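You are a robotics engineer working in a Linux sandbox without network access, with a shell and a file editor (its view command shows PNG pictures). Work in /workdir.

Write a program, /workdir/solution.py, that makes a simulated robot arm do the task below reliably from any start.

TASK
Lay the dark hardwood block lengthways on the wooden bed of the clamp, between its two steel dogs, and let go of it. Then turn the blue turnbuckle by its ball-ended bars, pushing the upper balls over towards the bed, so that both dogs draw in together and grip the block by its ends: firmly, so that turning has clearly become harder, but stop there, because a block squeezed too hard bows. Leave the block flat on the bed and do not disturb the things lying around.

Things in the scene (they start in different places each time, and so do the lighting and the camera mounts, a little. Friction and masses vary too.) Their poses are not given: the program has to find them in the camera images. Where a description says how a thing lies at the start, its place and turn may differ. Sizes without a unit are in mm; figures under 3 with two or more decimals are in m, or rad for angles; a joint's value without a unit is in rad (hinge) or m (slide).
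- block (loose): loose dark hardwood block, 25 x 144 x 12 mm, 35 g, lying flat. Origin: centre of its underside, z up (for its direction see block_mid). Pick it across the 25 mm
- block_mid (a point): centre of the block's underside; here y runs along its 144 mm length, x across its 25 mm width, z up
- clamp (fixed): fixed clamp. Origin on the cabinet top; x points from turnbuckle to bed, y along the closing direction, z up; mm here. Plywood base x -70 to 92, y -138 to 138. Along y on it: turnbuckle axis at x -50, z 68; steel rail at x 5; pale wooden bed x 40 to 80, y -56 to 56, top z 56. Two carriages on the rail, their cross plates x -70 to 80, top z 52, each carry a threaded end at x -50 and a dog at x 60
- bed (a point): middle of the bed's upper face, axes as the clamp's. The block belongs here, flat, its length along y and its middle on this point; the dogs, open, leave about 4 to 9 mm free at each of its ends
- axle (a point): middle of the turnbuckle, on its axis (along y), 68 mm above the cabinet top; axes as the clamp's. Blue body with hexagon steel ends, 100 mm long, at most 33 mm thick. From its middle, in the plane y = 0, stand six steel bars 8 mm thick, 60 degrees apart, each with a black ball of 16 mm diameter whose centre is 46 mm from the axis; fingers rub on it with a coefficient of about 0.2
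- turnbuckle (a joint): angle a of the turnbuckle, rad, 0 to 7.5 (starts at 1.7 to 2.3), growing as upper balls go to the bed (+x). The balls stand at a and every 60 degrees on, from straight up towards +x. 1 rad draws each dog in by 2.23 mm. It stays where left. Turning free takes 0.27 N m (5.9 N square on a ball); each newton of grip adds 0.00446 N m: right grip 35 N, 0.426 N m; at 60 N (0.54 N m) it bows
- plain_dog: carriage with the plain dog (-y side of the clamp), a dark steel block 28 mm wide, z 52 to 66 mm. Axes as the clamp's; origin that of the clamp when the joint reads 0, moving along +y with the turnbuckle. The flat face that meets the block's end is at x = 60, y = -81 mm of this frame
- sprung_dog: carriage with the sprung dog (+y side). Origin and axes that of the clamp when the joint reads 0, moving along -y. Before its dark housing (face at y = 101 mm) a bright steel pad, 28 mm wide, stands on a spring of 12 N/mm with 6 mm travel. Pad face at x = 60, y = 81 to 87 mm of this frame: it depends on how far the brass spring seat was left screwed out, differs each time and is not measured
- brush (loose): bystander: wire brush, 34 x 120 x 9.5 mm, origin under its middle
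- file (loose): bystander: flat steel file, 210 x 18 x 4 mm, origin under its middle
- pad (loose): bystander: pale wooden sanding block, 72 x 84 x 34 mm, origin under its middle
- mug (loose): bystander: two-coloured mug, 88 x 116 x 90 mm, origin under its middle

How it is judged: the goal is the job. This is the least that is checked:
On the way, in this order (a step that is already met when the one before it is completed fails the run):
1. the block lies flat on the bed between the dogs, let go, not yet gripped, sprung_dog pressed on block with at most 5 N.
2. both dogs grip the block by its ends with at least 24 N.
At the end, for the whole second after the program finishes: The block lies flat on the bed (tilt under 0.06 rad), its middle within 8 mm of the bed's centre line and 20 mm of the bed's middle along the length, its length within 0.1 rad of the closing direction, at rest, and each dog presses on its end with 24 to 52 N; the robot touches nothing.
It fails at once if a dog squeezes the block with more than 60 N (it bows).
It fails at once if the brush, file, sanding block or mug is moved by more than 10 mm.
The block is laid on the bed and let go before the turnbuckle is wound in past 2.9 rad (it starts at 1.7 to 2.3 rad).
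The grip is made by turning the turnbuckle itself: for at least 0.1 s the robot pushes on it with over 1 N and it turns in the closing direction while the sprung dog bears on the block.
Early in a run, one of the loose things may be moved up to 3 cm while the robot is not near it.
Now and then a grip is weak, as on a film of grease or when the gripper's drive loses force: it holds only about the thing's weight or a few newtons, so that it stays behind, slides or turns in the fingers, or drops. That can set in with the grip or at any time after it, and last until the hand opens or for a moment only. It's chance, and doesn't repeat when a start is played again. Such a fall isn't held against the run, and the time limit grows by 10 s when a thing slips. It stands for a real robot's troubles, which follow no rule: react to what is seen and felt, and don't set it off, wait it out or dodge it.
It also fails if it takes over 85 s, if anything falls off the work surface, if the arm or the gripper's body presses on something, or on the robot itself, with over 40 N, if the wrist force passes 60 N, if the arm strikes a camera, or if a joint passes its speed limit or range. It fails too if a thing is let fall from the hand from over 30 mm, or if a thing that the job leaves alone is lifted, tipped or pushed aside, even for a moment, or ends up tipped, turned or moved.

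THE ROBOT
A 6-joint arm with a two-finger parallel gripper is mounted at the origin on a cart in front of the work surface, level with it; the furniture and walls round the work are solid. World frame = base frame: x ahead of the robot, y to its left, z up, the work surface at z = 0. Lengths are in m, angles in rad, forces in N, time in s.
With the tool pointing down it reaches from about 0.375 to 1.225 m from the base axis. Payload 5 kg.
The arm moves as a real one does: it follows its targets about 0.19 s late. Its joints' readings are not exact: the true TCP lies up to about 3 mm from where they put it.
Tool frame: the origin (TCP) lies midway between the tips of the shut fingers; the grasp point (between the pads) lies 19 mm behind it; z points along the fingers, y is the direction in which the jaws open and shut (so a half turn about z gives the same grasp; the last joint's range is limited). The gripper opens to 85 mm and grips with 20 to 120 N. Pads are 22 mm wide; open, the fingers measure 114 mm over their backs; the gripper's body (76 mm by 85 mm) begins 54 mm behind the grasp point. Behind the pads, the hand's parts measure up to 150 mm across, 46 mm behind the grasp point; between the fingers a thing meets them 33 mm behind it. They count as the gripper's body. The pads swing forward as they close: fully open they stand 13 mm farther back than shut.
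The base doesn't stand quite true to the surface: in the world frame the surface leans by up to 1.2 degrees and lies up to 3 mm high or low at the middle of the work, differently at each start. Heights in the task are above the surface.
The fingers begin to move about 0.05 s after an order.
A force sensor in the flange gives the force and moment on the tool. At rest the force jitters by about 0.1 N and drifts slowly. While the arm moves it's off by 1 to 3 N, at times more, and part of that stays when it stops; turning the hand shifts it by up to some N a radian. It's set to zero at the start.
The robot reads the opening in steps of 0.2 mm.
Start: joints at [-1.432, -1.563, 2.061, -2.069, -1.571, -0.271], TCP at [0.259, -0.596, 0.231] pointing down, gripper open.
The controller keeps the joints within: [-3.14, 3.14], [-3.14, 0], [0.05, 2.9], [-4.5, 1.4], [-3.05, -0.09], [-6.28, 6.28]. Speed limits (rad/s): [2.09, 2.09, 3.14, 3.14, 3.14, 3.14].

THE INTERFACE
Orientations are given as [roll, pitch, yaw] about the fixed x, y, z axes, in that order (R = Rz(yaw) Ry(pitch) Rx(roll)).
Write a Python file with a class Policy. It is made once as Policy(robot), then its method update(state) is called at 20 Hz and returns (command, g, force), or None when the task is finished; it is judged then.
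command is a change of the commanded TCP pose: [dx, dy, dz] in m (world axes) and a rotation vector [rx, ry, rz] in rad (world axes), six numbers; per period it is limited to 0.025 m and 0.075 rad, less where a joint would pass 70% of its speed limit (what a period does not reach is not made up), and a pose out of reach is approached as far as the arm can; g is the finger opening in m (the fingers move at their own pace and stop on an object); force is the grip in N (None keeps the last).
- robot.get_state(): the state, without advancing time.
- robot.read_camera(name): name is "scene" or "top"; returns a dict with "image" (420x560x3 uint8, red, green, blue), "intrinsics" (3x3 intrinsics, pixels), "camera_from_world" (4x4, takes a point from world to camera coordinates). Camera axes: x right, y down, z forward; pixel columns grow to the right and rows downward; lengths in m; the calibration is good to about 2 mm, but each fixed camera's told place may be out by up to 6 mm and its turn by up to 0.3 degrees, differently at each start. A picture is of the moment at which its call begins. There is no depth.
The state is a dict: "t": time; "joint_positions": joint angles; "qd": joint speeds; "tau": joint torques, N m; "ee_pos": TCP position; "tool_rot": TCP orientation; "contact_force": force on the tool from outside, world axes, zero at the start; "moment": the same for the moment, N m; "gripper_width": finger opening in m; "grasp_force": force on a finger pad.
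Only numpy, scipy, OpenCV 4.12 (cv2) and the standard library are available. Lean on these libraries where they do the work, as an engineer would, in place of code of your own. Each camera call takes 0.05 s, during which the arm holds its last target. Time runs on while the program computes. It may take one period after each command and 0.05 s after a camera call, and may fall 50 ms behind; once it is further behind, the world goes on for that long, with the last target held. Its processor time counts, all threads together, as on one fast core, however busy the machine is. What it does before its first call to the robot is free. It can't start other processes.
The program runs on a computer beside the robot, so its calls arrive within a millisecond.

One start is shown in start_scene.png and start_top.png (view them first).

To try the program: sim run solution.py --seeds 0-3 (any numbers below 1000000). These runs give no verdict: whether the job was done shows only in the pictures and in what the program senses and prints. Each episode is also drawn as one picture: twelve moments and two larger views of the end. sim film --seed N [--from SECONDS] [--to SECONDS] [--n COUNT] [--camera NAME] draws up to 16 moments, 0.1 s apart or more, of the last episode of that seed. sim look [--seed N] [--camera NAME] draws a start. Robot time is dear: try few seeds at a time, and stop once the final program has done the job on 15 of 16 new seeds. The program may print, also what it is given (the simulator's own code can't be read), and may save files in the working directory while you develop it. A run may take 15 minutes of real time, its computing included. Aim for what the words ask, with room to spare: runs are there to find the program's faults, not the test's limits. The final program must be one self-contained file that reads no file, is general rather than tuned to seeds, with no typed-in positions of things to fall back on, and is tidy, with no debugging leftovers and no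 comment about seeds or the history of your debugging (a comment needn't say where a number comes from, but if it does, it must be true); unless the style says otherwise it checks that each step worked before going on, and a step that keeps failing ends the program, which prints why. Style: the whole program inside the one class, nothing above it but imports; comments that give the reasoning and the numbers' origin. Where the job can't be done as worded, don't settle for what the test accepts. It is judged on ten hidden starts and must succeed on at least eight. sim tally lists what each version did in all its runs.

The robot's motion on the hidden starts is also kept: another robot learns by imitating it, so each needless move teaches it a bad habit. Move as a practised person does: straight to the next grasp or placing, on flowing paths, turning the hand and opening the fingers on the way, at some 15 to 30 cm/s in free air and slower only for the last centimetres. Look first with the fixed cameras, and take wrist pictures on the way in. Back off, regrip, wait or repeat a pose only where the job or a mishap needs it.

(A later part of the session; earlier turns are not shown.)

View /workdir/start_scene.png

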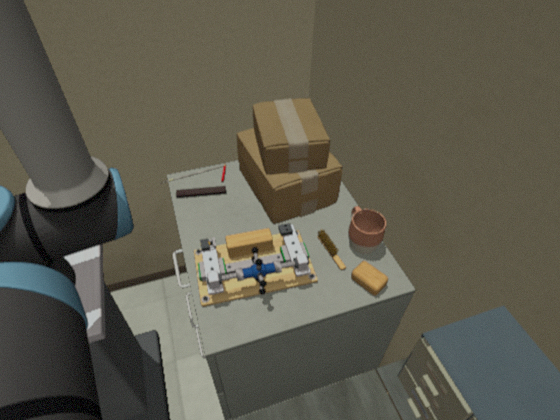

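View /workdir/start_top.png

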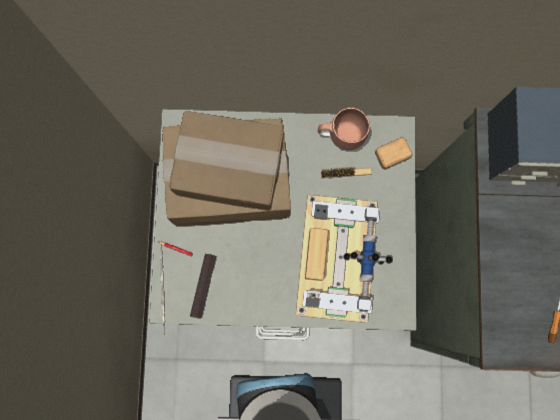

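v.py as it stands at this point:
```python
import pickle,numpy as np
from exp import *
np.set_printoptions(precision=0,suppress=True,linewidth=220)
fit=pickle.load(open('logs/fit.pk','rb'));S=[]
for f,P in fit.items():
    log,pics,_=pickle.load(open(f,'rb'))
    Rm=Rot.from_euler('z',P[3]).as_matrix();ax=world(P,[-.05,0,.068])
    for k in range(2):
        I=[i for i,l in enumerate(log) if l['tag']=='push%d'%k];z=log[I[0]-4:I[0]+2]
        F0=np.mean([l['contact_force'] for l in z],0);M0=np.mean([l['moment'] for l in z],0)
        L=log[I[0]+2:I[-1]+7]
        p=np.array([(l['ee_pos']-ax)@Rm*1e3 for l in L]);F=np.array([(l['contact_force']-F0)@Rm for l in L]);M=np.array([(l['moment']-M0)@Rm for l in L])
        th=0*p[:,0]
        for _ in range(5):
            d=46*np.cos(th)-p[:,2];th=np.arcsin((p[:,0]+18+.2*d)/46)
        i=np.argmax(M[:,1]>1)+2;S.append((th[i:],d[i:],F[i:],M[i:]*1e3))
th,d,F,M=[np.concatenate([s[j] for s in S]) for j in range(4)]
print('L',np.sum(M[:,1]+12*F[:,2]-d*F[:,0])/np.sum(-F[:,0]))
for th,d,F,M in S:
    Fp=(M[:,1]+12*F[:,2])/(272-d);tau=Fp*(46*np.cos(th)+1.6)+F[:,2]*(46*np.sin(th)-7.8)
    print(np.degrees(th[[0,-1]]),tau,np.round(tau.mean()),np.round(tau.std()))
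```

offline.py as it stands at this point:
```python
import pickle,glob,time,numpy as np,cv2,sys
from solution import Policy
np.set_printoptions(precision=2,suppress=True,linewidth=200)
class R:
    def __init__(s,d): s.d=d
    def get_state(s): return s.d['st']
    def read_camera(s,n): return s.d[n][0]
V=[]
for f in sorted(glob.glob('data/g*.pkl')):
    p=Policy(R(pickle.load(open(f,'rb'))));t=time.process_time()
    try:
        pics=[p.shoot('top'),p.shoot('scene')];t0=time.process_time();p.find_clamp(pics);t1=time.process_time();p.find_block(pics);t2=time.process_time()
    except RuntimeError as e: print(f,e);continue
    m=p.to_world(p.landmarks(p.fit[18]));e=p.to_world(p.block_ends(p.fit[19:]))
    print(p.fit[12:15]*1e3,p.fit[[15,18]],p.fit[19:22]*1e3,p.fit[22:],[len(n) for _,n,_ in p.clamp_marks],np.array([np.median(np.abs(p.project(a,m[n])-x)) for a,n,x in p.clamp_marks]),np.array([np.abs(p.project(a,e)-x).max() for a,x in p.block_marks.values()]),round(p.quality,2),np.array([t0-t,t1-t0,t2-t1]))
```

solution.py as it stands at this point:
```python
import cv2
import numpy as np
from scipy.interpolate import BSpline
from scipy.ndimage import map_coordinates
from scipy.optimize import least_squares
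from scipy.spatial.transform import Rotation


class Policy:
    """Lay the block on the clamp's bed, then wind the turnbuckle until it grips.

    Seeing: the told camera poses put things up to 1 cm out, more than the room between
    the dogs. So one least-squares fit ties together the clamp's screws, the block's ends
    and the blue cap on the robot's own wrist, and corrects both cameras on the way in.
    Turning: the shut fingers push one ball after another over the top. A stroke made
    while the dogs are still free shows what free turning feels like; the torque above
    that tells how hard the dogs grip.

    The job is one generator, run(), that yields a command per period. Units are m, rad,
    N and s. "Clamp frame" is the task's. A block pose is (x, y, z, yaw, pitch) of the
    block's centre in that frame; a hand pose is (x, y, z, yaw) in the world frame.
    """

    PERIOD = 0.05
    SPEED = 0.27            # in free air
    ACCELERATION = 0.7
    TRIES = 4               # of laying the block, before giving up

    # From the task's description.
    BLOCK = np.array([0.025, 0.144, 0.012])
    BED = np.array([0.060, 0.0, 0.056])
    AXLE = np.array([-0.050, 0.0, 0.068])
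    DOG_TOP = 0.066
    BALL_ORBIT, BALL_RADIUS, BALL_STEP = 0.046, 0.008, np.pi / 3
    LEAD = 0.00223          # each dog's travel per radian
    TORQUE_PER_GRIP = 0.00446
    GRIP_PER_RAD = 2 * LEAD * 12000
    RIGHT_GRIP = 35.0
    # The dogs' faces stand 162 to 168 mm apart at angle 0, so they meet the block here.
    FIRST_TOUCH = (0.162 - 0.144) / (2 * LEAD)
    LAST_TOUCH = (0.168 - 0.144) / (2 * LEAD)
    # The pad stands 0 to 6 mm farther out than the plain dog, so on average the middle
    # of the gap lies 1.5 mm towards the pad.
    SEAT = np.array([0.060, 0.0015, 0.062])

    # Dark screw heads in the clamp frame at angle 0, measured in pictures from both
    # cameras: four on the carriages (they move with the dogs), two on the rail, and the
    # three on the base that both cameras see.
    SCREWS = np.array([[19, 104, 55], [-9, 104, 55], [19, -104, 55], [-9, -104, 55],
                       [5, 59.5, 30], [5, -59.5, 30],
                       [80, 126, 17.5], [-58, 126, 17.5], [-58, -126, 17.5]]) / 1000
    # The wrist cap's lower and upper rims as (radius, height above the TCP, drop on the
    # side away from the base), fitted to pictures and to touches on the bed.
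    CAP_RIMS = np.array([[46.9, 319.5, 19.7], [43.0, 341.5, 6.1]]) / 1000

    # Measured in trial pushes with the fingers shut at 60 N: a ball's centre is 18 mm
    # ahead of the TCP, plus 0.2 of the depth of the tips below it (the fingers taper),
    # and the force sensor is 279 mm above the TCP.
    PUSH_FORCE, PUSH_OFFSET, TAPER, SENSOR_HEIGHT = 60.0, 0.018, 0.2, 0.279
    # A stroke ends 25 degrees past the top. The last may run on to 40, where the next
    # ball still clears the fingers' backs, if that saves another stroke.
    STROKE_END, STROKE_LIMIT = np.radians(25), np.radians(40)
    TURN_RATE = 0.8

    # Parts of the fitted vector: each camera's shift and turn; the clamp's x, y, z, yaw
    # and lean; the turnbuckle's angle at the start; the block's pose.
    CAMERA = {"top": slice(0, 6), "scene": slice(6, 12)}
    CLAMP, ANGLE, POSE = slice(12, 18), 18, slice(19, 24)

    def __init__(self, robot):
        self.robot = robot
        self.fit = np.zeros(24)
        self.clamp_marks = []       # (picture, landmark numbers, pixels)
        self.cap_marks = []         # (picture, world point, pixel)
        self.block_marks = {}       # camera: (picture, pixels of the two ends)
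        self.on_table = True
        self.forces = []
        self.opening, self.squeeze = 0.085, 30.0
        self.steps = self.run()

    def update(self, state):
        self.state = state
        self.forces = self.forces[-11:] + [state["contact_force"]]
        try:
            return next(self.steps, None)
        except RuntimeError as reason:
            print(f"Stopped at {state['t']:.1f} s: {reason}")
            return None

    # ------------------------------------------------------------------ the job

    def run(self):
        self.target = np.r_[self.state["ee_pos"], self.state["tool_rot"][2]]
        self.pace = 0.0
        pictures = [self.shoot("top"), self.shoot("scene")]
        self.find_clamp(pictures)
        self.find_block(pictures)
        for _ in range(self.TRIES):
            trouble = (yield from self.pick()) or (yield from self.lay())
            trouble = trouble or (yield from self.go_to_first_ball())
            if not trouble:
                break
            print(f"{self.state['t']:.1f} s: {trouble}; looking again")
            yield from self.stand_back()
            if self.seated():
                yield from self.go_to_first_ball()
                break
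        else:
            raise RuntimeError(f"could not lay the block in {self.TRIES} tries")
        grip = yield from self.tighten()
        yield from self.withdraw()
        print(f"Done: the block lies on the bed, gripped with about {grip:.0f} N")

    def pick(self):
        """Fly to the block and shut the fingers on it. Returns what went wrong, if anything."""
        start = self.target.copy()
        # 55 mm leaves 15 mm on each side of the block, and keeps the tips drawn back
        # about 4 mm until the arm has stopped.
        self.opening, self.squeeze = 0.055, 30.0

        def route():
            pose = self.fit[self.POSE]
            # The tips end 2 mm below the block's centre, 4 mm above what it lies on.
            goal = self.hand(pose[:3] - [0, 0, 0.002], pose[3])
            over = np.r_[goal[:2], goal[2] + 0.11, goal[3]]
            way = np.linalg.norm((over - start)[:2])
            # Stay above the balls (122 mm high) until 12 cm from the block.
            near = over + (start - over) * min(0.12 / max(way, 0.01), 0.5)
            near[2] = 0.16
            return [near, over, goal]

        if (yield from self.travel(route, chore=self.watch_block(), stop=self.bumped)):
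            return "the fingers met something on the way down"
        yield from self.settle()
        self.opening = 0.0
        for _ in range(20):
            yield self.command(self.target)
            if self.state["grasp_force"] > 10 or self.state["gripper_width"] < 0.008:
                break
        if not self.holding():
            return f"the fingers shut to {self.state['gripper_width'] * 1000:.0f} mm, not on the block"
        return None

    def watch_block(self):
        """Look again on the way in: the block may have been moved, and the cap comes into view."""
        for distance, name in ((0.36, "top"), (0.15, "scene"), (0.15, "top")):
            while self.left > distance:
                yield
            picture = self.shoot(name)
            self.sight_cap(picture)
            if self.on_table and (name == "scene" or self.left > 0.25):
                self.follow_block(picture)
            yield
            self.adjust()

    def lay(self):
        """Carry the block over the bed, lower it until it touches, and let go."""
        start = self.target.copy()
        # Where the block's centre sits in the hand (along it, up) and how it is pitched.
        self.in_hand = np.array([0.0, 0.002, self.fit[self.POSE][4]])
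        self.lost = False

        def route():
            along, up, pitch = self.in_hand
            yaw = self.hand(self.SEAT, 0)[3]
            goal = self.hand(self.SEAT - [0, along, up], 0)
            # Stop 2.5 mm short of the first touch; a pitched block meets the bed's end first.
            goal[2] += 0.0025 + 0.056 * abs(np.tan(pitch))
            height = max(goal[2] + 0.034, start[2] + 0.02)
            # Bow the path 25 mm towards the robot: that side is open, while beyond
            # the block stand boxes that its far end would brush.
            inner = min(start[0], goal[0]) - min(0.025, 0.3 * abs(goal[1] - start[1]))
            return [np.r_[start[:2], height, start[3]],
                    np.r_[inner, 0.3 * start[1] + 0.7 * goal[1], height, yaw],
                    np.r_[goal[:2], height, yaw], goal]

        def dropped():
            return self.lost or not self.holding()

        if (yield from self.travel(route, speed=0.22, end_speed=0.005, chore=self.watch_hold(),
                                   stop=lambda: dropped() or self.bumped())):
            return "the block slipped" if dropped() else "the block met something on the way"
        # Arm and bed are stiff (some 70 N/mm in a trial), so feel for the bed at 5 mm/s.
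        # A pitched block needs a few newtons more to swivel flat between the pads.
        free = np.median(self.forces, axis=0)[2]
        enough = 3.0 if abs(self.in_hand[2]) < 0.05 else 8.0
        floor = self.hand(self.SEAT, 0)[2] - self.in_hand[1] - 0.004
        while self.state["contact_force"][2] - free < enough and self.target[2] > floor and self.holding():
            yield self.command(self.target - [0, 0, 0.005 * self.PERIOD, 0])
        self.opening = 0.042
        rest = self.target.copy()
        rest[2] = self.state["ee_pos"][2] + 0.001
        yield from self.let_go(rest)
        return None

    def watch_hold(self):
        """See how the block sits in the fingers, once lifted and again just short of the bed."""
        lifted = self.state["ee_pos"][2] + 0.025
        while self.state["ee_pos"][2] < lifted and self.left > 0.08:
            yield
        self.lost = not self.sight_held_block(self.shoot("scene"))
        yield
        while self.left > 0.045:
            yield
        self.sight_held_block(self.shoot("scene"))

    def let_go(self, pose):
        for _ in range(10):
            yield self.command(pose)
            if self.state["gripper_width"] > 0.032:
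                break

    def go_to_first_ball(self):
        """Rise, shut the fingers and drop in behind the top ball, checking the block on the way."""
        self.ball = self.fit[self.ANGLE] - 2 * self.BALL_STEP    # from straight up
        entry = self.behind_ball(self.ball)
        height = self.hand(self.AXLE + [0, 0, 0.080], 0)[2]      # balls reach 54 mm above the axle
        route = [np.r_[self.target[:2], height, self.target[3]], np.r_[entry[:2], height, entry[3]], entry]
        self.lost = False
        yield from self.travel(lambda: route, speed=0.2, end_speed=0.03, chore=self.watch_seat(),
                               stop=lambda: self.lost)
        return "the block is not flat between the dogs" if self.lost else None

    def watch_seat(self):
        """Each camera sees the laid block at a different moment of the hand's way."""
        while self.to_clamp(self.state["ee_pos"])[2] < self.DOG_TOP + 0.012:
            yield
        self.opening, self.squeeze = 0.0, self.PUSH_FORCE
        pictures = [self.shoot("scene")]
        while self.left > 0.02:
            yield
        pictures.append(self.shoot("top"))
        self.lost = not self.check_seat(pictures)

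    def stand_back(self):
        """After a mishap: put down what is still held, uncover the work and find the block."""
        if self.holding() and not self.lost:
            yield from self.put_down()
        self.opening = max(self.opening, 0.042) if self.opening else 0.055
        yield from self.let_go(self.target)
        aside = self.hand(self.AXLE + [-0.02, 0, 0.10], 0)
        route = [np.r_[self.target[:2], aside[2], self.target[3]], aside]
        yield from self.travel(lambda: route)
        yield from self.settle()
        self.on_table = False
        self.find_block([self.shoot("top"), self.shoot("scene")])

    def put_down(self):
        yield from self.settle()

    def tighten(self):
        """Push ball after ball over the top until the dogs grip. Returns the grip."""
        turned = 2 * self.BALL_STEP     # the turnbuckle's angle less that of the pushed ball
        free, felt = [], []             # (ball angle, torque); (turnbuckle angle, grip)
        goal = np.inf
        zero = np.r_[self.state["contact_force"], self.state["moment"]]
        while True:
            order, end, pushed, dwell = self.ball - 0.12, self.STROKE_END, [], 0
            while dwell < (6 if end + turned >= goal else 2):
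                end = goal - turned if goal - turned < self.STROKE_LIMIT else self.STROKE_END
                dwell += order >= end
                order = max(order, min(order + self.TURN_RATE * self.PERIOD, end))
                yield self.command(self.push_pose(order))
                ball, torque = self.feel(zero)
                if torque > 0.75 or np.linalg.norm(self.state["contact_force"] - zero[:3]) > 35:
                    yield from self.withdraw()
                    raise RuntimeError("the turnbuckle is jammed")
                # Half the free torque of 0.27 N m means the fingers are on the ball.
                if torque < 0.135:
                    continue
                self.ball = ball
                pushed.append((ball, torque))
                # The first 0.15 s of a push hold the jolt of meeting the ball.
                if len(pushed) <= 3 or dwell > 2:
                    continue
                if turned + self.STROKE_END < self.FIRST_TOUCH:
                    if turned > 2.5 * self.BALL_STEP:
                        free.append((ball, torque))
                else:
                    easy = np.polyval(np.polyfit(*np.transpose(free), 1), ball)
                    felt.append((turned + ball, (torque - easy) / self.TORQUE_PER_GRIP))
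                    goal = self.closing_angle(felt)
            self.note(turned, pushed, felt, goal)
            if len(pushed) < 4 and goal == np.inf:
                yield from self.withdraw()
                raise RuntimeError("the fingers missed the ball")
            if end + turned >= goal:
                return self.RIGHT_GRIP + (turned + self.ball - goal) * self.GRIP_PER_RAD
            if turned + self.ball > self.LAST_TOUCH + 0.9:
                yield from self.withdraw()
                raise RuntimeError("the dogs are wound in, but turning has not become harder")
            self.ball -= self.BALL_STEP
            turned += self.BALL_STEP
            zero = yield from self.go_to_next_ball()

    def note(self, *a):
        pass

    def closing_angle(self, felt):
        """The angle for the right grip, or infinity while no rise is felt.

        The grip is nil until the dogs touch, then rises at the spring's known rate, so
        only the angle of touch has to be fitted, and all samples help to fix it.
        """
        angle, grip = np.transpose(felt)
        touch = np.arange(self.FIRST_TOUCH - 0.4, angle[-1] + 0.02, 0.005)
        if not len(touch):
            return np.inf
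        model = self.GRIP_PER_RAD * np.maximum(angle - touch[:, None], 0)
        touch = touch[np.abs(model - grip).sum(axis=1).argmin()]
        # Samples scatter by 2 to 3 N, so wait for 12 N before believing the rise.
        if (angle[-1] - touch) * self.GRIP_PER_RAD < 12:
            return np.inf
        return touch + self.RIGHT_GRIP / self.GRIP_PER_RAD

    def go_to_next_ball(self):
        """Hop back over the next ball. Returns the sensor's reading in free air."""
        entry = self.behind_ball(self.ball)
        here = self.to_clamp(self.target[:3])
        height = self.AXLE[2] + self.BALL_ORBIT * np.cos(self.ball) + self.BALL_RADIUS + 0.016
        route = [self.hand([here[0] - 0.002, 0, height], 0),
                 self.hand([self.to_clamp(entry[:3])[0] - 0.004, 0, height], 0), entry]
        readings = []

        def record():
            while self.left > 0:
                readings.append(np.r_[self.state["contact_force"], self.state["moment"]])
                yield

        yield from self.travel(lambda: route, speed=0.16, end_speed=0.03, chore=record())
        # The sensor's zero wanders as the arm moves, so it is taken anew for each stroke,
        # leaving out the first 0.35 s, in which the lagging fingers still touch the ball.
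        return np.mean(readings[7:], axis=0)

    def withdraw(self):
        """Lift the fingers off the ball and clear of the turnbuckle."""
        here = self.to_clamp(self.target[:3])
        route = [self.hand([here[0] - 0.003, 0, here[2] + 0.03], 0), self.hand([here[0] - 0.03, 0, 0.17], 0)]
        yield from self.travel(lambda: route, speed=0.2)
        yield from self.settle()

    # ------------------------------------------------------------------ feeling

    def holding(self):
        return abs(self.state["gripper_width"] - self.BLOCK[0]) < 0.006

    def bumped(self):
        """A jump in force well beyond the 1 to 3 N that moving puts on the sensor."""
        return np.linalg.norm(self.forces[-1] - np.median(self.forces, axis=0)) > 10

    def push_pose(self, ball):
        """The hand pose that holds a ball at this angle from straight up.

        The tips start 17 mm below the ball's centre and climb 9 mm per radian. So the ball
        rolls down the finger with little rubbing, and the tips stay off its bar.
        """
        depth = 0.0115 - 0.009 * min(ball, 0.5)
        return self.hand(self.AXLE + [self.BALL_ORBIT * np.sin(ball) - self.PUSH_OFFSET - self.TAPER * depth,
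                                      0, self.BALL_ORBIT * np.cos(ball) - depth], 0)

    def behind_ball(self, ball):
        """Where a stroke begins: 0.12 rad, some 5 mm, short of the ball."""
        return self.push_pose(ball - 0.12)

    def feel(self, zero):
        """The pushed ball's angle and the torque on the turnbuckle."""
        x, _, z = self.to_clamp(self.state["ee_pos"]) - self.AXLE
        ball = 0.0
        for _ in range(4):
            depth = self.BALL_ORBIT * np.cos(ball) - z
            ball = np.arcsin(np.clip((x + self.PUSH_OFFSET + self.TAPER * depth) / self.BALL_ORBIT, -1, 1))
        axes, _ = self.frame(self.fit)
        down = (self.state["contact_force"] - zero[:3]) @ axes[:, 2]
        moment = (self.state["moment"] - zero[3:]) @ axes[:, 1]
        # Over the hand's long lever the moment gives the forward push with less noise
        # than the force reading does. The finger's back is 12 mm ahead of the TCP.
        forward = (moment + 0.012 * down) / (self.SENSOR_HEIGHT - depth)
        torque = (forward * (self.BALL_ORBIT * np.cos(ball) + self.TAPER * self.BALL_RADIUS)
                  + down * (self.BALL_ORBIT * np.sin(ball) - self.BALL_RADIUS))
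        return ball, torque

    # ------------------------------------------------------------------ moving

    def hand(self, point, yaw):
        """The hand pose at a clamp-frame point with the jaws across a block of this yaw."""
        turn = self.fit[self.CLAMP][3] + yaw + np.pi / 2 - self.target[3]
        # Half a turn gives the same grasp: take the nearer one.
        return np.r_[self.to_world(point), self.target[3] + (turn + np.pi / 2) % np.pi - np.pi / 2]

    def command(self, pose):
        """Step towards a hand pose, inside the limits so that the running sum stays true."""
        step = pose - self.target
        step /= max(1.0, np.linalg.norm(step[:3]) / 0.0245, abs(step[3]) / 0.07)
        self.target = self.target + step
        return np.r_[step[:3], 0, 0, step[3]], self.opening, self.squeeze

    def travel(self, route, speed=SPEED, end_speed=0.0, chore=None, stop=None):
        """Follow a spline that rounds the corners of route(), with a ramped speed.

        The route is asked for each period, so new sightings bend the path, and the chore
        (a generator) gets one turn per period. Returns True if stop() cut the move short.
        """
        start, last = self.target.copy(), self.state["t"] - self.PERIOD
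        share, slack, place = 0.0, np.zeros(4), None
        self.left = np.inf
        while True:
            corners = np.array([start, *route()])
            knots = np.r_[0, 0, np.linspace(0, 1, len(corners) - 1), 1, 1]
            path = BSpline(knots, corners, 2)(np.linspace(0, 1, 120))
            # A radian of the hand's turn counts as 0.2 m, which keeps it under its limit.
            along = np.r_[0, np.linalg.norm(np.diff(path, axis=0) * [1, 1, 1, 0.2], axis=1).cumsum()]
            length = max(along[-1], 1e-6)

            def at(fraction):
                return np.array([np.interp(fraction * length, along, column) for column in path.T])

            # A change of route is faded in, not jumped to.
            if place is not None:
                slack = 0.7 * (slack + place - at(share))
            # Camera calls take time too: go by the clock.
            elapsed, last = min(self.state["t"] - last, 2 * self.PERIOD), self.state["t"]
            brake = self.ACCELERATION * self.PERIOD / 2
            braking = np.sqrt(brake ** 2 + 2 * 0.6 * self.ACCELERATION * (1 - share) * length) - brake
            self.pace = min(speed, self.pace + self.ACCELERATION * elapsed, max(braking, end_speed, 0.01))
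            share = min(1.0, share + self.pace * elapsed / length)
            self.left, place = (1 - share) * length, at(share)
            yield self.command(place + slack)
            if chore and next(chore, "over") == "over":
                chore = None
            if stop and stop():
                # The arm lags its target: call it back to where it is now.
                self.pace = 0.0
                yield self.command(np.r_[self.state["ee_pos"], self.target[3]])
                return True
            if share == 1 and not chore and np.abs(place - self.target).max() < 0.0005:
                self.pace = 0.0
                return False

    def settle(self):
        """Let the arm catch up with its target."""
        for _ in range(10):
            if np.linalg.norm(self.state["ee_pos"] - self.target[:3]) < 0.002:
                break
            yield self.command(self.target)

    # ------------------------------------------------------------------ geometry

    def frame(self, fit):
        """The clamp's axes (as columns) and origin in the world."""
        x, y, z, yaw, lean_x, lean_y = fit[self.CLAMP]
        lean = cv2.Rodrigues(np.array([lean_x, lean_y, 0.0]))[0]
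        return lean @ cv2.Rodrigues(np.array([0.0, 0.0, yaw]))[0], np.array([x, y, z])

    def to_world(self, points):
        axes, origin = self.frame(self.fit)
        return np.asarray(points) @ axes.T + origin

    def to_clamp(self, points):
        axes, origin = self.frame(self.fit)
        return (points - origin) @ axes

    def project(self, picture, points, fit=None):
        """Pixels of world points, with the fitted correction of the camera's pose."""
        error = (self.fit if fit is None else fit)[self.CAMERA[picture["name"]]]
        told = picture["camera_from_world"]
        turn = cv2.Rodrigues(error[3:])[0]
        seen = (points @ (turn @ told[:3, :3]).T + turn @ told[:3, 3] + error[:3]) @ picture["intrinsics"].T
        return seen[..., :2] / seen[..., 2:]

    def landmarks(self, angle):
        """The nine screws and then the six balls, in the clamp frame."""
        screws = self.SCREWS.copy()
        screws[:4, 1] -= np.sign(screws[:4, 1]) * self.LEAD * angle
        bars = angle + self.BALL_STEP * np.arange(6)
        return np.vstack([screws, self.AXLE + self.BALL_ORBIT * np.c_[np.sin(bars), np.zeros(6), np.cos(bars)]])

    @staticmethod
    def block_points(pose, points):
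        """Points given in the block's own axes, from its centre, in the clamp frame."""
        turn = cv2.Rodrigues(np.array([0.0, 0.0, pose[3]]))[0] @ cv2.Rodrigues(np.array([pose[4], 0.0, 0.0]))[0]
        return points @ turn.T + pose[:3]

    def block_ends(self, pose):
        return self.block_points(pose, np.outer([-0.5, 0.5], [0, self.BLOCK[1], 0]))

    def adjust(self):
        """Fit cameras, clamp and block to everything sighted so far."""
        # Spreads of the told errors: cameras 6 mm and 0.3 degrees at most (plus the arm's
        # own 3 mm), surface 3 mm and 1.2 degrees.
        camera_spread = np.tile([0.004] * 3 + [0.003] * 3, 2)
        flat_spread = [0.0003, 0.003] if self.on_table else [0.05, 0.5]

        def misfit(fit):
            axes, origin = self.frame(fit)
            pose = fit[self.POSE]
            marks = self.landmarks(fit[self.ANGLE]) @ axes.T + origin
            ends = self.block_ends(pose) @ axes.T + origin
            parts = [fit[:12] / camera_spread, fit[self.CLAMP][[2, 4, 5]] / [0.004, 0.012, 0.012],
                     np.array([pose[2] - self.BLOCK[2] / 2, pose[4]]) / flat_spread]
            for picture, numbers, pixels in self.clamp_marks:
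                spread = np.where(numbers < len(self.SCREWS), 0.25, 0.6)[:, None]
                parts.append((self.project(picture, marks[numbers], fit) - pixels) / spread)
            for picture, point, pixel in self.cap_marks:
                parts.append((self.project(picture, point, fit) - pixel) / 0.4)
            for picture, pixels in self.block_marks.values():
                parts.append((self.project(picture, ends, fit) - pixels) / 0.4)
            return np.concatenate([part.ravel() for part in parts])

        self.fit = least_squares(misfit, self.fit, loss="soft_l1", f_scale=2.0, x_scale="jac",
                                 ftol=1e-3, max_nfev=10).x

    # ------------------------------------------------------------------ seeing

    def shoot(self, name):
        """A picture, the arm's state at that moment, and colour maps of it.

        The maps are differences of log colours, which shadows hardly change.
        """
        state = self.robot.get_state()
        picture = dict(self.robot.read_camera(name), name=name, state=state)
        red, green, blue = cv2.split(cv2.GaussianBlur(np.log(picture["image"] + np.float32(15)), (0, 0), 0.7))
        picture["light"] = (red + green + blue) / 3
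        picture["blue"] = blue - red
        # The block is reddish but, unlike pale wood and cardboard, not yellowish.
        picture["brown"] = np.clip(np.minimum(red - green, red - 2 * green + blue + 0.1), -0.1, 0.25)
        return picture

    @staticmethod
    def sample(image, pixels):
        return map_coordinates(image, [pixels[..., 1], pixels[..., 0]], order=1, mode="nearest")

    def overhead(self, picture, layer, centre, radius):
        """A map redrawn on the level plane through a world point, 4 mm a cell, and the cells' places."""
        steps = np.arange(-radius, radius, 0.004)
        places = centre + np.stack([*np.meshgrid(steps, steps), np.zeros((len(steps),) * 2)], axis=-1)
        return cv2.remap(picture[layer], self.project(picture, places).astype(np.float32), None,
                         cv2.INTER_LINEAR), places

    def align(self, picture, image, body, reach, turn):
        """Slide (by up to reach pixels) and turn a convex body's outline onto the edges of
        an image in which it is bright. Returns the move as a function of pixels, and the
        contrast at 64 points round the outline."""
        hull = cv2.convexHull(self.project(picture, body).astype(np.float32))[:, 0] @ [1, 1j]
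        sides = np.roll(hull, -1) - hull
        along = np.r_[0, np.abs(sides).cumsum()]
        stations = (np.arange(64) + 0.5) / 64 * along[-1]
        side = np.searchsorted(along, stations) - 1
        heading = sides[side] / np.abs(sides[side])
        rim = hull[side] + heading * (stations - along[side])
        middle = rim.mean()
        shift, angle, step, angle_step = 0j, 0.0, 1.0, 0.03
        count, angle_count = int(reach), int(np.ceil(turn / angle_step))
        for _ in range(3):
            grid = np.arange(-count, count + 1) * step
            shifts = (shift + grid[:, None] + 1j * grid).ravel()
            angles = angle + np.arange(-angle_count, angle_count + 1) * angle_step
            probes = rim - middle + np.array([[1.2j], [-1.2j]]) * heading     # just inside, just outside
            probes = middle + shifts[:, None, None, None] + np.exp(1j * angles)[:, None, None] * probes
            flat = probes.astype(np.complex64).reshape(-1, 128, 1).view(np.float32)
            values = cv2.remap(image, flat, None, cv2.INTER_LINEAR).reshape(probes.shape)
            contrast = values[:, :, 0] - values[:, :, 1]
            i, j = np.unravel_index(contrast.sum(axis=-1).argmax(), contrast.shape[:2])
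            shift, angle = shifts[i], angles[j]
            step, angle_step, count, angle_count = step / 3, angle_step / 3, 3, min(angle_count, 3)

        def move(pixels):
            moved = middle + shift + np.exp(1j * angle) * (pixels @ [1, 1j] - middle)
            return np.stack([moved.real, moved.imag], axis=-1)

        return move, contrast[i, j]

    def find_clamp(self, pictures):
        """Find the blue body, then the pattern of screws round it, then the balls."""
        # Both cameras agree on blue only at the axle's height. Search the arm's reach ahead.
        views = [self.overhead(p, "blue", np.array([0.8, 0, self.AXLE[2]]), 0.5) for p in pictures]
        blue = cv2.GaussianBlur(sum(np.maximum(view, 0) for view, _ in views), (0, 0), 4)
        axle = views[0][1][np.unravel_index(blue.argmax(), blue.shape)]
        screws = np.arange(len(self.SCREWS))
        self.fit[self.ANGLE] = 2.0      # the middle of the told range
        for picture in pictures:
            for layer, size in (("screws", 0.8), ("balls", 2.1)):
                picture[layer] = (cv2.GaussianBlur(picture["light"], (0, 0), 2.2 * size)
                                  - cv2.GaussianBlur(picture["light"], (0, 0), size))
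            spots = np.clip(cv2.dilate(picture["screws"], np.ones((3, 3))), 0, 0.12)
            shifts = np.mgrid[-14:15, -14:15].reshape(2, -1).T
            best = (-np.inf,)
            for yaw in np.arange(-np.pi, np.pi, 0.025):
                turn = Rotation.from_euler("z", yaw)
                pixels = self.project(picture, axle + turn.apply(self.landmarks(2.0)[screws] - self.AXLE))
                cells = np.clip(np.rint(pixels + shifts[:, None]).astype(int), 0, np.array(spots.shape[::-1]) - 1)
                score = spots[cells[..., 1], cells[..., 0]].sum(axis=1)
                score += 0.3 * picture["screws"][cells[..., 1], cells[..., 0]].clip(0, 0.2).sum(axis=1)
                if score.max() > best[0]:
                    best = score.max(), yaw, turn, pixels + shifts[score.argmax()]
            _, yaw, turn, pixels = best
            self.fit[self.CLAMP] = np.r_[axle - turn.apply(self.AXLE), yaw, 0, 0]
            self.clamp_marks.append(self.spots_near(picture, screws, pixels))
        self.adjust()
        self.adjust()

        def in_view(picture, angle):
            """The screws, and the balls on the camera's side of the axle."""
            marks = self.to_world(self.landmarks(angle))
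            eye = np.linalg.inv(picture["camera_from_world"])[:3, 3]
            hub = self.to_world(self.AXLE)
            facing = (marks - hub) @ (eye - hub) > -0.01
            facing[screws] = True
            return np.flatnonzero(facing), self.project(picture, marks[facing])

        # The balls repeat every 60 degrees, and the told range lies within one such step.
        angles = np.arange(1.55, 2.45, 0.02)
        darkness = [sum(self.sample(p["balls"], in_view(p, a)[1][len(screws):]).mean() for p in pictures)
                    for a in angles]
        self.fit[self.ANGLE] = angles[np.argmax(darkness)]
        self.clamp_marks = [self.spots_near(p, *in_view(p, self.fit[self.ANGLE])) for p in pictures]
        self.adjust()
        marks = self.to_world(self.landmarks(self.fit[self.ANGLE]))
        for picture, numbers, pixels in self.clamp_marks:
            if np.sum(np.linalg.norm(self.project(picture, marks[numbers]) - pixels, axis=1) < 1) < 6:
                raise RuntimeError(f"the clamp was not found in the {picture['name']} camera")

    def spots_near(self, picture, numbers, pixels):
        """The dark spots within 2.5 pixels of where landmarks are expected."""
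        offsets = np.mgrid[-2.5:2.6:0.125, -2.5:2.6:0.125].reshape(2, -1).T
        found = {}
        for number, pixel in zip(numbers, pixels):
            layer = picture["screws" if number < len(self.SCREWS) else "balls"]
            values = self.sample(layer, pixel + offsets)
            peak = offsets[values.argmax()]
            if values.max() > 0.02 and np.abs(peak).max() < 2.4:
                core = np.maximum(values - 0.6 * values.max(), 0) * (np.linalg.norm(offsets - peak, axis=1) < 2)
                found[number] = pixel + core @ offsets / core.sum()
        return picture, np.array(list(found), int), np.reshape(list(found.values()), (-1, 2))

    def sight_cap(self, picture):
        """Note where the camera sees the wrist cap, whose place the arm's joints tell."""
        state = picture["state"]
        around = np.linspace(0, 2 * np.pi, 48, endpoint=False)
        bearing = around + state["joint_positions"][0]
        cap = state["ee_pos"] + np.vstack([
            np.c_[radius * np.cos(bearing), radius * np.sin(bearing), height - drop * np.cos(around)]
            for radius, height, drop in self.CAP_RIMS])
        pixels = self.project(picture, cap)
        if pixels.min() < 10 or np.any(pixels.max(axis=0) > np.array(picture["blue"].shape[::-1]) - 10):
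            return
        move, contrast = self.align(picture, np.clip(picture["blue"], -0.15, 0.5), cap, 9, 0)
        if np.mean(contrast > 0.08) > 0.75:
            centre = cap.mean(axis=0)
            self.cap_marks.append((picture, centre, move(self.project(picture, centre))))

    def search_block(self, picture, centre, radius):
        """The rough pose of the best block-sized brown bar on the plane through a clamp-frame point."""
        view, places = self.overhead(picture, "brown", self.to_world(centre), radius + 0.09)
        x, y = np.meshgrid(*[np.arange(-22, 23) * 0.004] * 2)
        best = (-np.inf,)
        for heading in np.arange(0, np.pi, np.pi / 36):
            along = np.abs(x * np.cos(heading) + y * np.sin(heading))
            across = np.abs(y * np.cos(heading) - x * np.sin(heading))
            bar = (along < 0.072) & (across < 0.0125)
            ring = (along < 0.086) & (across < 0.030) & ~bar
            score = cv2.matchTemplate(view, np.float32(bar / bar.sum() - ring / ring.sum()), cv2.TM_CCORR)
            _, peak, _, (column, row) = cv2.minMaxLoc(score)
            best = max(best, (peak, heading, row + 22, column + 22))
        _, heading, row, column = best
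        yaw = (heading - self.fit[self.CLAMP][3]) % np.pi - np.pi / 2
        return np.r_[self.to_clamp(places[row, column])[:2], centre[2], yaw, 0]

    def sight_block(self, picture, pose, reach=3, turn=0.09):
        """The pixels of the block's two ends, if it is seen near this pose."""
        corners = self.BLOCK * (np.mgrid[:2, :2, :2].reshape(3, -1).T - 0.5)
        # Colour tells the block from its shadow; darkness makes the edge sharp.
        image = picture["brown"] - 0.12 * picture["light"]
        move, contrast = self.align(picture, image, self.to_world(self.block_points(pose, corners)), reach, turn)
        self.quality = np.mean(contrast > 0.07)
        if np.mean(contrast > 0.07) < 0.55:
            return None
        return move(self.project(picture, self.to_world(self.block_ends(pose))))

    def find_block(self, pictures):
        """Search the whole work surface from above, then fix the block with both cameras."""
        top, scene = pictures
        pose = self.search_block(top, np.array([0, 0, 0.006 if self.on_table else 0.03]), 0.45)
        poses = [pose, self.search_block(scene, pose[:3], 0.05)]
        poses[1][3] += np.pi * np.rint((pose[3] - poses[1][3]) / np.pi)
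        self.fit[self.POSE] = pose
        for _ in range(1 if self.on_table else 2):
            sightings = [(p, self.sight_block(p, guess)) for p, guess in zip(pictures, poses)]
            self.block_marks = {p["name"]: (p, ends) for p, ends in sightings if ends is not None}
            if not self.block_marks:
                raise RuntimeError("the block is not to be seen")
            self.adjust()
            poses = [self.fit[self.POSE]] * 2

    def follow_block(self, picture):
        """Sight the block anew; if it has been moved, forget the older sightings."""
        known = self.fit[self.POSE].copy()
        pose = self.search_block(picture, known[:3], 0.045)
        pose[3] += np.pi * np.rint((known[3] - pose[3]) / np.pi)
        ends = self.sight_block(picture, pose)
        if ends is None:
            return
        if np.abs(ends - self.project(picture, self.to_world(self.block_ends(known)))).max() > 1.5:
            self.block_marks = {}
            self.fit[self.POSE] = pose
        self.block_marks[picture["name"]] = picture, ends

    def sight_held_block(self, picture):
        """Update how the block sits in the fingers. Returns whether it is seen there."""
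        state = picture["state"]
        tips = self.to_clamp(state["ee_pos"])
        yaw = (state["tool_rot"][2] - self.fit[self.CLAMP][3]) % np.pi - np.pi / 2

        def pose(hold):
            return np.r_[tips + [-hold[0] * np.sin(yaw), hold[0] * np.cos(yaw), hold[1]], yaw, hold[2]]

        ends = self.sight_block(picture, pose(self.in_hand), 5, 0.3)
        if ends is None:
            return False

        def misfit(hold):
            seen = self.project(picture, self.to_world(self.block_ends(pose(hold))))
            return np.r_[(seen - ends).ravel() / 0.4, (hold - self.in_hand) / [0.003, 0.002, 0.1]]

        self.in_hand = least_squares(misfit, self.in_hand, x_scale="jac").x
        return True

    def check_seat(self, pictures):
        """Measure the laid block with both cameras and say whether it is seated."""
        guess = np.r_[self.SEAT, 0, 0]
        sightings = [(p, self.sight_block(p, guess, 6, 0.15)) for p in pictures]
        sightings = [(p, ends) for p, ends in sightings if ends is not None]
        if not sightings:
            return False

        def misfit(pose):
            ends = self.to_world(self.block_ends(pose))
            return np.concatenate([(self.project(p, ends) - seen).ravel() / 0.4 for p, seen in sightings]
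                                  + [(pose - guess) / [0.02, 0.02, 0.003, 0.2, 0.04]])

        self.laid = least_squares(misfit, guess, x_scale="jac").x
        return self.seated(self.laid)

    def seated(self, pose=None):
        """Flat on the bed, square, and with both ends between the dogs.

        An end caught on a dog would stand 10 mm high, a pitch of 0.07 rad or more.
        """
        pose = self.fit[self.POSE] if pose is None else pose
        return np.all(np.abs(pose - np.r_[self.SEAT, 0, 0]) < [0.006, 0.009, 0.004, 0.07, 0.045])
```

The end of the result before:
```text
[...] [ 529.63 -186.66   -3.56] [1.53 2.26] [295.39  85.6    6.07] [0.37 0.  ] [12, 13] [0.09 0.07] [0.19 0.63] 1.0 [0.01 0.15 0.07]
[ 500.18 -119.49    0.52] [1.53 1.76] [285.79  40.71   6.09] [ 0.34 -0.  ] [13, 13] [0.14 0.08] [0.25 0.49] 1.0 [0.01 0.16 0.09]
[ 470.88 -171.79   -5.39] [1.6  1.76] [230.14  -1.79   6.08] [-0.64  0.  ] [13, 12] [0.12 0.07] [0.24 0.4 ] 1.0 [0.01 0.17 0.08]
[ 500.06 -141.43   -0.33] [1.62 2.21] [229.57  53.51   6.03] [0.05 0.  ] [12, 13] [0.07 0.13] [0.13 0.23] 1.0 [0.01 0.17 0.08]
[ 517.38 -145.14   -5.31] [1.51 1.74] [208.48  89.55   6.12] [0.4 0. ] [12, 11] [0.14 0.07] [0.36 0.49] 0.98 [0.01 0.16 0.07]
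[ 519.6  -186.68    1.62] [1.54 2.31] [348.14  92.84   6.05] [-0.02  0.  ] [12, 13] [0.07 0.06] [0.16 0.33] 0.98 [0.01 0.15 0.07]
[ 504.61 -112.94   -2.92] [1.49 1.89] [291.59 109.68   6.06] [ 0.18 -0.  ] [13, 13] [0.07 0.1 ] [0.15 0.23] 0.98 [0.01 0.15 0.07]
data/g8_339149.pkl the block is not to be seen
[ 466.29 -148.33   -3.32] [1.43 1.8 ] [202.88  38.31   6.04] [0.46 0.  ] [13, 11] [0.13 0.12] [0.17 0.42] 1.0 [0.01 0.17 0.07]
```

```bash
cd /workdir; cat > v.py <<'E'
import pickle,glob,numpy as np,cv2
from solution import Policy
class R:
    def __init__(s,d): s.d=d
    def get_state(s): return s.d['st']
    def read_camera(s,n): return s.d[n][0]
V=[];W=[]
fs=sorted(glob.glob('data/g*.pkl'))
for i in (10,13,26,0,5,19):
    p=Policy(R(pickle.load(open(fs[i],'rb'))));pics=[p.shoot('top'),p.shoot('scene')];p.find_clamp(pics);print(p.fit[12:19].round(4))
    if i in(10,13,26):
        pose=p.search_block(pics[0],np.array([0,0,.006]),.45);o=np.dstack([np.uint8((pics[0]['brown']+.1)*700)]*3)
        cv2.polylines(o,[np.int32(p.project(pics[0],p.to_world(p.block_ends(pose))))],0,(0,0,255));V.append(o);continue
    p.find_block(pics);print(p.fit[12:19].round(4));o=[]
    for pic in pics:
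        im=cv2.resize(pic['image'][...,::-1],None,fx=7,fy=7,interpolation=cv2.INTER_CUBIC)
        c=p.project(pic,p.to_world(p.block_points(p.fit[19:],p.BLOCK*(np.mgrid[:2,:2,:2].reshape(3,-1).T-.5))))*7+3
        cv2.polylines(im,[cv2.convexHull(np.int32(c))],1,(0,0,255));u,v=np.int32(c.mean(0));o.append(im[v-230:v+230,u-280:u+280])
    W.append(np.vstack(o))
cv2.imwrite('pics/S.png',np.vstack([np.hstack(V),np.hstack(W)]))
E
python3 v.py
```

View /workdir/pics/S.png

```text
[ 0.5078 -0.1473 -0.0044  1.4411  0.0055 -0.0101  1.8907]
[ 5.1410e-01 -1.3080e-01  1.3000e-03  1.4717e+00 -2.3000e-03  5.9000e-03
  2.1278e+00]
[ 5.1300e-01 -1.6090e-01  3.0000e-04  1.5661e+00  4.8000e-03  1.2300e-02
  1.9140e+00]
[ 0.5193 -0.1079 -0.002   1.5617 -0.0024  0.0124  1.8659]
[ 0.5193 -0.1079 -0.0023  1.5619  0.0036  0.0116  1.8767]
[ 0.5102 -0.1264 -0.0043  1.4334  0.0112 -0.0023  2.0029]
[ 0.5101 -0.1263 -0.0047  1.4334  0.0182 -0.0042  2.0153]
[ 0.5298 -0.1868 -0.0031  1.5271  0.0062 -0.0132  2.2429]
[ 0.5296 -0.1867 -0.0036  1.5272  0.0123 -0.0147  2.2554]
```

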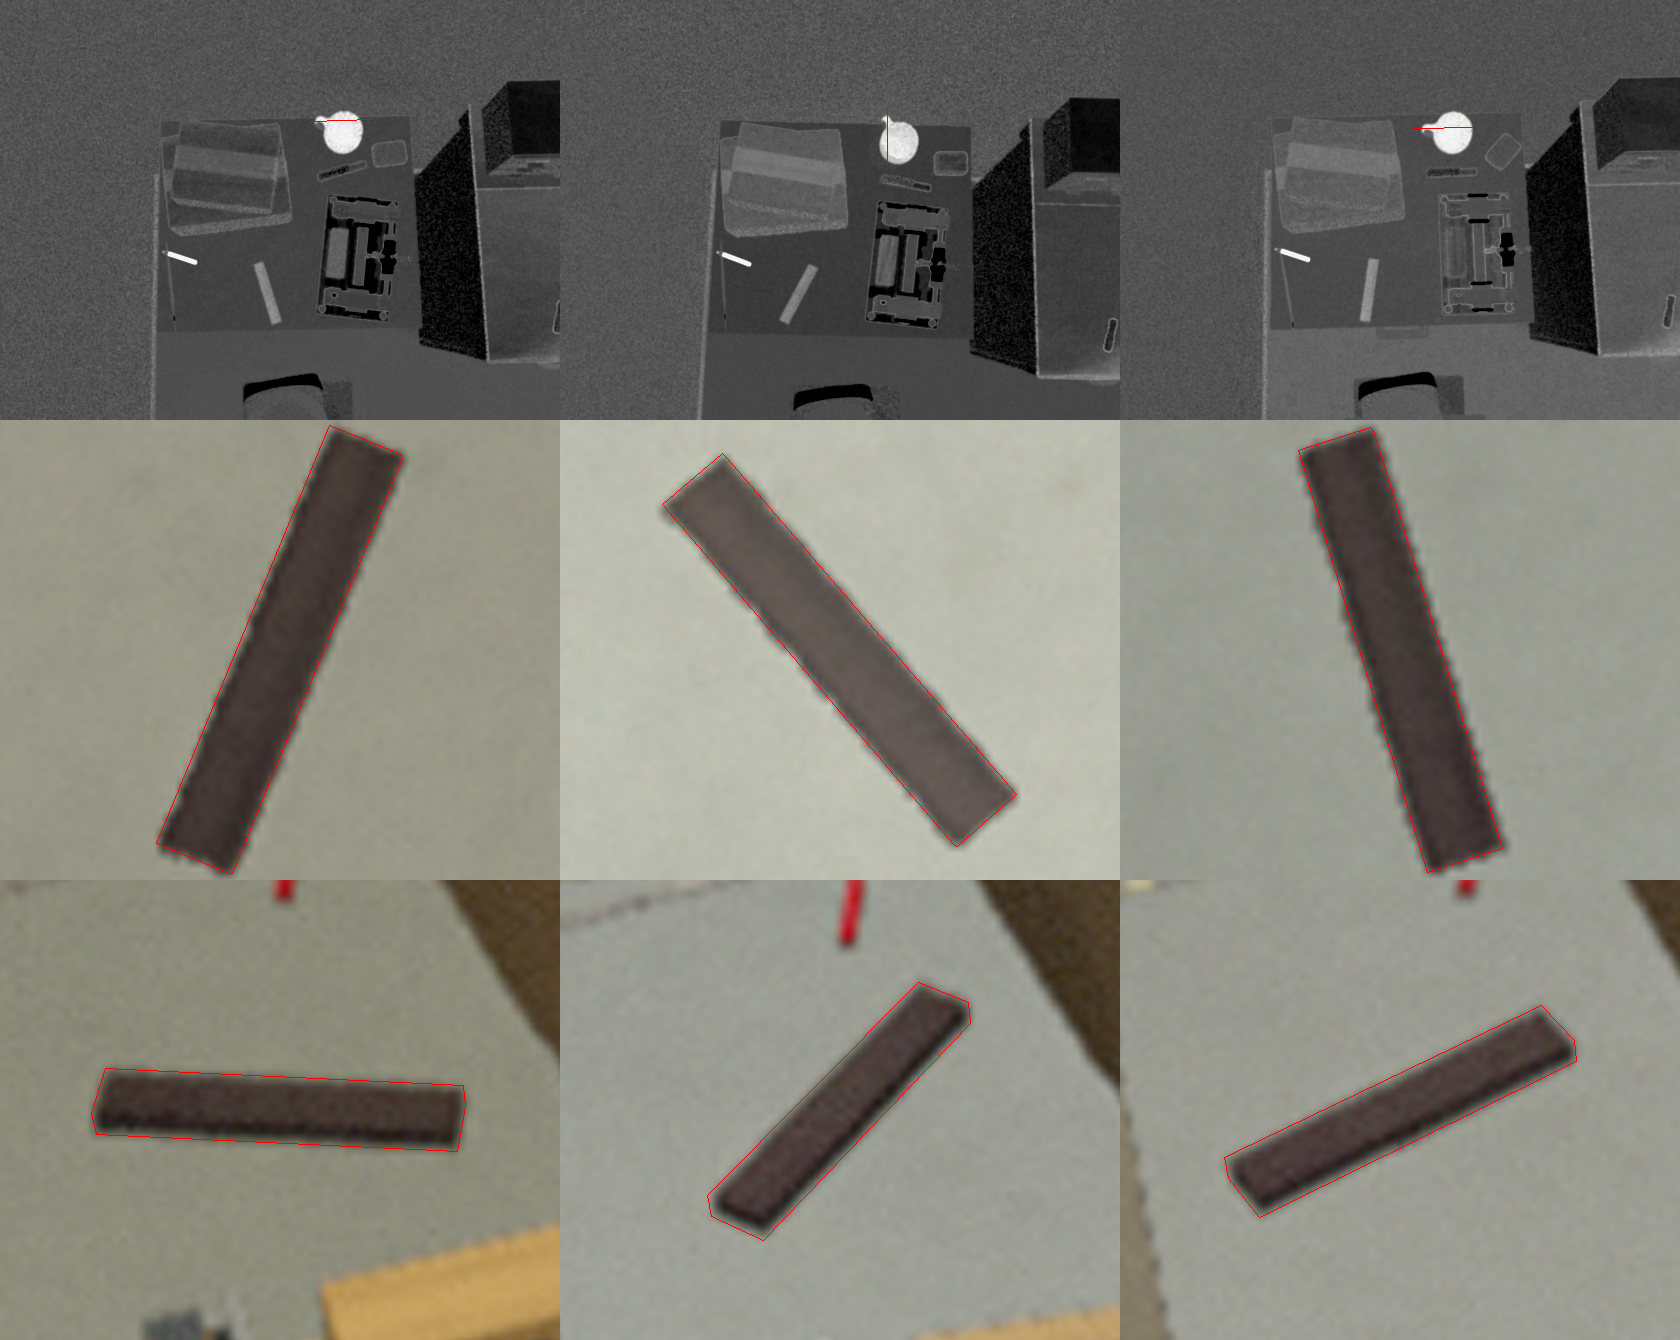

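```bash
cd /workdir; python3 - <<'E'
s=open('solution.py').read()
old=s[s.index("        view, places = self.overhead(picture, \"brown\""):s.index("        _, heading, row, column = best")]
new='''        view, places = self.overhead(picture, "block", self.to_world(centre), radius + 0.09)
        size = len(view)
        best = (-np.inf,)
        for heading in np.arange(0, np.pi, np.pi / 36):
            # Turn the view so that a bar of this heading runs along the rows. It has to
            # stand out from both its sides in each third of its length, and from its ends.
            turn = cv2.getRotationMatrix2D((size / 2, size / 2), np.degrees(heading), 1)
            turned = cv2.warpAffine(view, turn, (size, size), borderMode=cv2.BORDER_REPLICATE)
            third, spot = cv2.blur(turned, (11, 3)), cv2.blur(turned, (3, 5))
            ridge = third - np.maximum(np.roll(third, 7, axis=0), np.roll(third, -7, axis=0))
            ends = sum(np.roll(spot, way * 16, axis=1) - np.roll(spot, way * 20, axis=1) for way in (-1, 1))
            thirds = [np.roll(ridge, cells, axis=1) for cells in (-12, 0, 12)]
            score = np.min(thirds, axis=0) + 0.2 * sum(thirds) + 0.2 * ends
            _, peak, _, cell = cv2.minMaxLoc(score[22:-22, 22:-22])
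            column, row = np.rint(cv2.invertAffineTransform(turn) @ np.r_[np.add(cell, 22), 1]).astype(int)
            best = max(best, (peak, heading, *np.clip([row, column], 0, size - 1)))
'''
s=s.replace(old,new)
s=s.replace('''        picture["brown"] = np.clip(np.minimum(red - green, red - 2 * green + blue + 0.1), -0.1, 0.25)
''','''        # Colour tells it from its shadow; darkness makes its edges sharp.
        brown = np.clip(np.minimum(red - green, red - 2 * green + blue + 0.1), -0.05, 0.15)
        picture["block"] = brown - 0.12 * picture["light"]
''')
s=s.replace('''        # Colour tells the block from its shadow; darkness makes the edge sharp.
        image = picture["brown"] - 0.12 * picture["light"]
        move, contrast = self.align(picture, image, self.to_world(self.block_points(pose, corners)), reach, turn)
''','''        body = self.to_world(self.block_points(pose, corners))
        # Blur makes the dark block look smaller all round than it is.
        move, contrast = self.align(picture, picture["block"], body, reach, turn, self.SHRINK[picture["name"]])
''')
s=s.replace("body, reach, turn):","body, reach, turn, inset=0.0):").replace("np.array([[1.2j], [-1.2j]]) * heading ","1j * (inset + np.array([[1.2], [-1.2]])) * heading")
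s=s.replace("    # Parts of the fitted","    SHRINK = {\"top\": 0.3, \"scene\": 0.7}\n    # Parts of the fitted")
open('solution.py','w').write(s)
E
cat > v.py <<'E'
import pickle,glob,numpy as np,cv2
from solution import Policy
np.set_printoptions(precision=2,suppress=True,linewidth=200)
class R:
    def __init__(s,d): s.d=d
    def get_state(s): return s.d['st']
    def read_camera(s,n): return s.d[n][0]
o=[]
for f in sorted(glob.glob('data/g*.pkl'))[::2]:
    p=Policy(R(pickle.load(open(f,'rb'))));pics=[p.shoot('top'),p.shoot('scene')];p.find_clamp(pics);p.find_block(pics)
    body=p.to_world(p.block_points(p.fit[19:],p.BLOCK*(np.mgrid[:2,:2,:2].reshape(3,-1).T-.5)))
    o.append([[p.align(q,q['block'],body,2,.03,i)[1].mean() for i in np.arange(-.2,1.3,.2)] for q in pics])
print(np.arange(-.2,1.3,.2));print(np.mean(o,0)*100)
E
python3 v.py; OMP_NUM_THREADS=1 python3 offline.py
```

```text
[-0.2  0.   0.2  0.4  0.6  0.8  1.   1.2]
[[15.84 16.61 17.01 16.97 16.5  15.65 14.44 12.97]
 [13.14 14.62 15.92 16.94 17.58 17.78 17.54 16.86]]
[ 519.37 -107.94   -2.29] [1.56 1.87] [216.75  45.17   6.08] [-0.39 -0.  ] [13, 13] [0.11 0.09] [0.21 0.35] 1.0 [0.01 0.16 0.07]
[ 529.65 -175.16   -0.52] [1.65 1.79] [290.26  62.42   6.03] [0.33 0.  ] [13, 12] [0.08 0.11] [0.15 0.41] 0.98 [0.01 0.16 0.06]
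[ 523.64 -145.67   -0.08] [1.65 2.15] [306.18  58.53   6.06] [-0.02  0.  ] [12, 12] [0.05 0.08] [0.14 0.25] 1.0 [0.   0.14 0.06]
[ 481.84 -107.93   -2.19] [1.47 1.92] [217.61  31.5    6.06] [0.43 0.  ] [11, 13] [0.09 0.08] [0.18 0.32] 1.0 [0.01 0.15 0.06]
[ 519.72 -124.14   -0.72] [1.68 2.11] [297.31  43.38   6.03] [ 0.07 -0.  ] [12, 13] [0.11 0.1 ] [0.16 0.33] 0.81 [0.01 0.15 0.06]
[ 510.08 -126.29   -4.63] [1.43 2.01] [252.54  64.52   6.09] [0.85 0.  ] [11, 12] [0.09 0.04] [0.19 0.47] 1.0 [0.01 0.15 0.06]
[ 519.11 -159.01   -1.19] [1.58 2.14] [238.15  47.95   6.05] [-0.26 -0.  ] [12, 13] [0.08 0.06] [0.13 0.27] 0.98 [0.01 0.15 0.06]
[ 487.17 -113.72   -3.35] [1.72 2.04] [228.65   3.74   6.08] [-0.55 -0.  ] [12, 13] [0.09 0.09] [0.23 0.34] 1.0 [0.01 0.15 0.06]
[ 512.68 -184.97    0.73] [1.52 2.09] [372.05  74.85   6.05] [0.48 0.  ] [10, 13] [0.07 0.1 ] [0.12 0.24] 0.95 [0.01 0.15 0.07]
[ 511.18 -119.18   -4.69] [1.68 1.96] [252.97  38.37   6.06] [-0.72 -0.  ] [12, 13] [0.05 0.15] [0.17 0.24] 1.0 [0.01 0.15 0.06]
[ 507.81 -147.36   -4.59] [1.44 1.9 ] [207.61 104.24   6.08] [0.42 0.  ] [13, 13] [0.1  0.06] [0.22 0.32] 1.0 [0.01 0.16 0.07]
[ 482.33 -161.87   -3.78] [1.45 2.05] [303.58  88.55   6.09] [0.67 0.  ] [12, 13] [0.13 0.15] [0.21 0.39] 1.0 [0.01 0.15 0.06]
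[ 482.41 -154.93    1.53] [1.58 1.97] [321.45  24.44   6.05] [ 0.09 -0.  ] [12, 13] [0.11 0.16] [0.13 0.24] 1.0 [0.01 0.15 0.06]
[ 516.82 -135.74    4.57] [1.48 2.13] [249.54  96.76   6.06] [-0.37  0.  ] [12, 13] [0.16 0.11] [0.17 0.28] 1.0 [0.01 0.17 0.07]
[ 525.91 -112.4    -2.11] [1.61 1.99] [186.72  59.56   6.05] [-0.3  0. ] [12, 13] [0.06 0.08] [0.18 0.29] 0.98 [0.01 0.16 0.06]
[ 509.17 -136.47    1.18] [1.45 2.11] [234.13 104.55   6.06] [0.31 0.  ] [12, 13] [0.08 0.17] [0.14 0.21] 1.0 [0.01 0.15 0.06]
[ 497.82 -164.22   -8.46] [1.6  1.88] [300.13  41.01   6.07] [-0.27  0.  ] [13, 13] [0.09 0.13] [0.2  0.35] 1.0 [0.01 0.16 0.07]
[ 506.79 -152.63   -4.35] [1.64 2.2 ] [302.03  31.28   6.03] [-0.29 -0.  ] [12, 13] [0.07 0.09] [0.1  0.15] 1.0 [0.01 0.15 0.06]
[ 470.61 -191.95   -0.81] [1.53 1.72] [356.87  23.17   6.03] [-0.03  0.  ] [13, 11] [0.1  0.11] [0.13 0.25] 1.0 [0.01 0.16 0.06]
[ 529.6  -186.66   -3.5 ] [1.53 2.25] [295.15  85.63   6.06] [0.38 0.  ] [12, 13] [0.09 0.07] [0.17 0.51] 1.0 [0.01 0.15 0.06]
[ 500.18 -119.52    0.61] [1.53 1.76] [285.81  41.07   6.09] [ 0.34 -0.  ] [13, 13] [0.14 0.08] [0.21 0.42] 1.0 [0.01 0.16 0.06]
[ 470.96 -171.82   -5.34] [1.6  1.76] [229.87  -1.91   6.07] [-0.64 -0.  ] [13, 12] [0.11 0.08] [0.17 0.34] 1.0 [0.01 0.17 0.06]
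[ 500.18 -141.5    -0.34] [1.62 2.21] [229.6   53.46   6.04] [0.05 0.  ] [12, 13] [0.06 0.13] [0.12 0.19] 0.98 [0.01 0.16 0.06]
[ 517.52 -145.22   -5.14] [1.51 1.74] [208.46  89.76   6.07] [ 0.4 -0. ] [12, 11] [0.12 0.06] [0.28 0.34] 1.0 [0.01 0.15 0.05]
[ 519.79 -186.74    1.68] [1.54 2.31] [348.28  93.43   6.04] [-0.02  0.  ] [12, 13] [0.08 0.06] [0.11 0.18] 1.0 [0.01 0.15 0.06]
[ 504.44 -112.87   -2.91] [1.49 1.89] [291.61 109.53   6.06] [0.18 0.  ] [13, 13] [0.07 0.08] [0.15 0.35] 0.98 [0.01 0.14 0.06]
[ 512.79 -160.83    0.05] [1.57 1.92] [258.2   77.73   6.07] [-0.16  0.  ] [13, 13] [0.07 0.07] [0.2  0.36] 0.97 [0.01 0.15 0.06]
[ 466.09 -148.34   -3.33] [1.43 1.8 ] [202.91  38.35   6.06] [0.46 0.  ] [13, 11] [0.11 0.13] [0.19 0.39] 1.0 [0.01 0.15 0.06]
```

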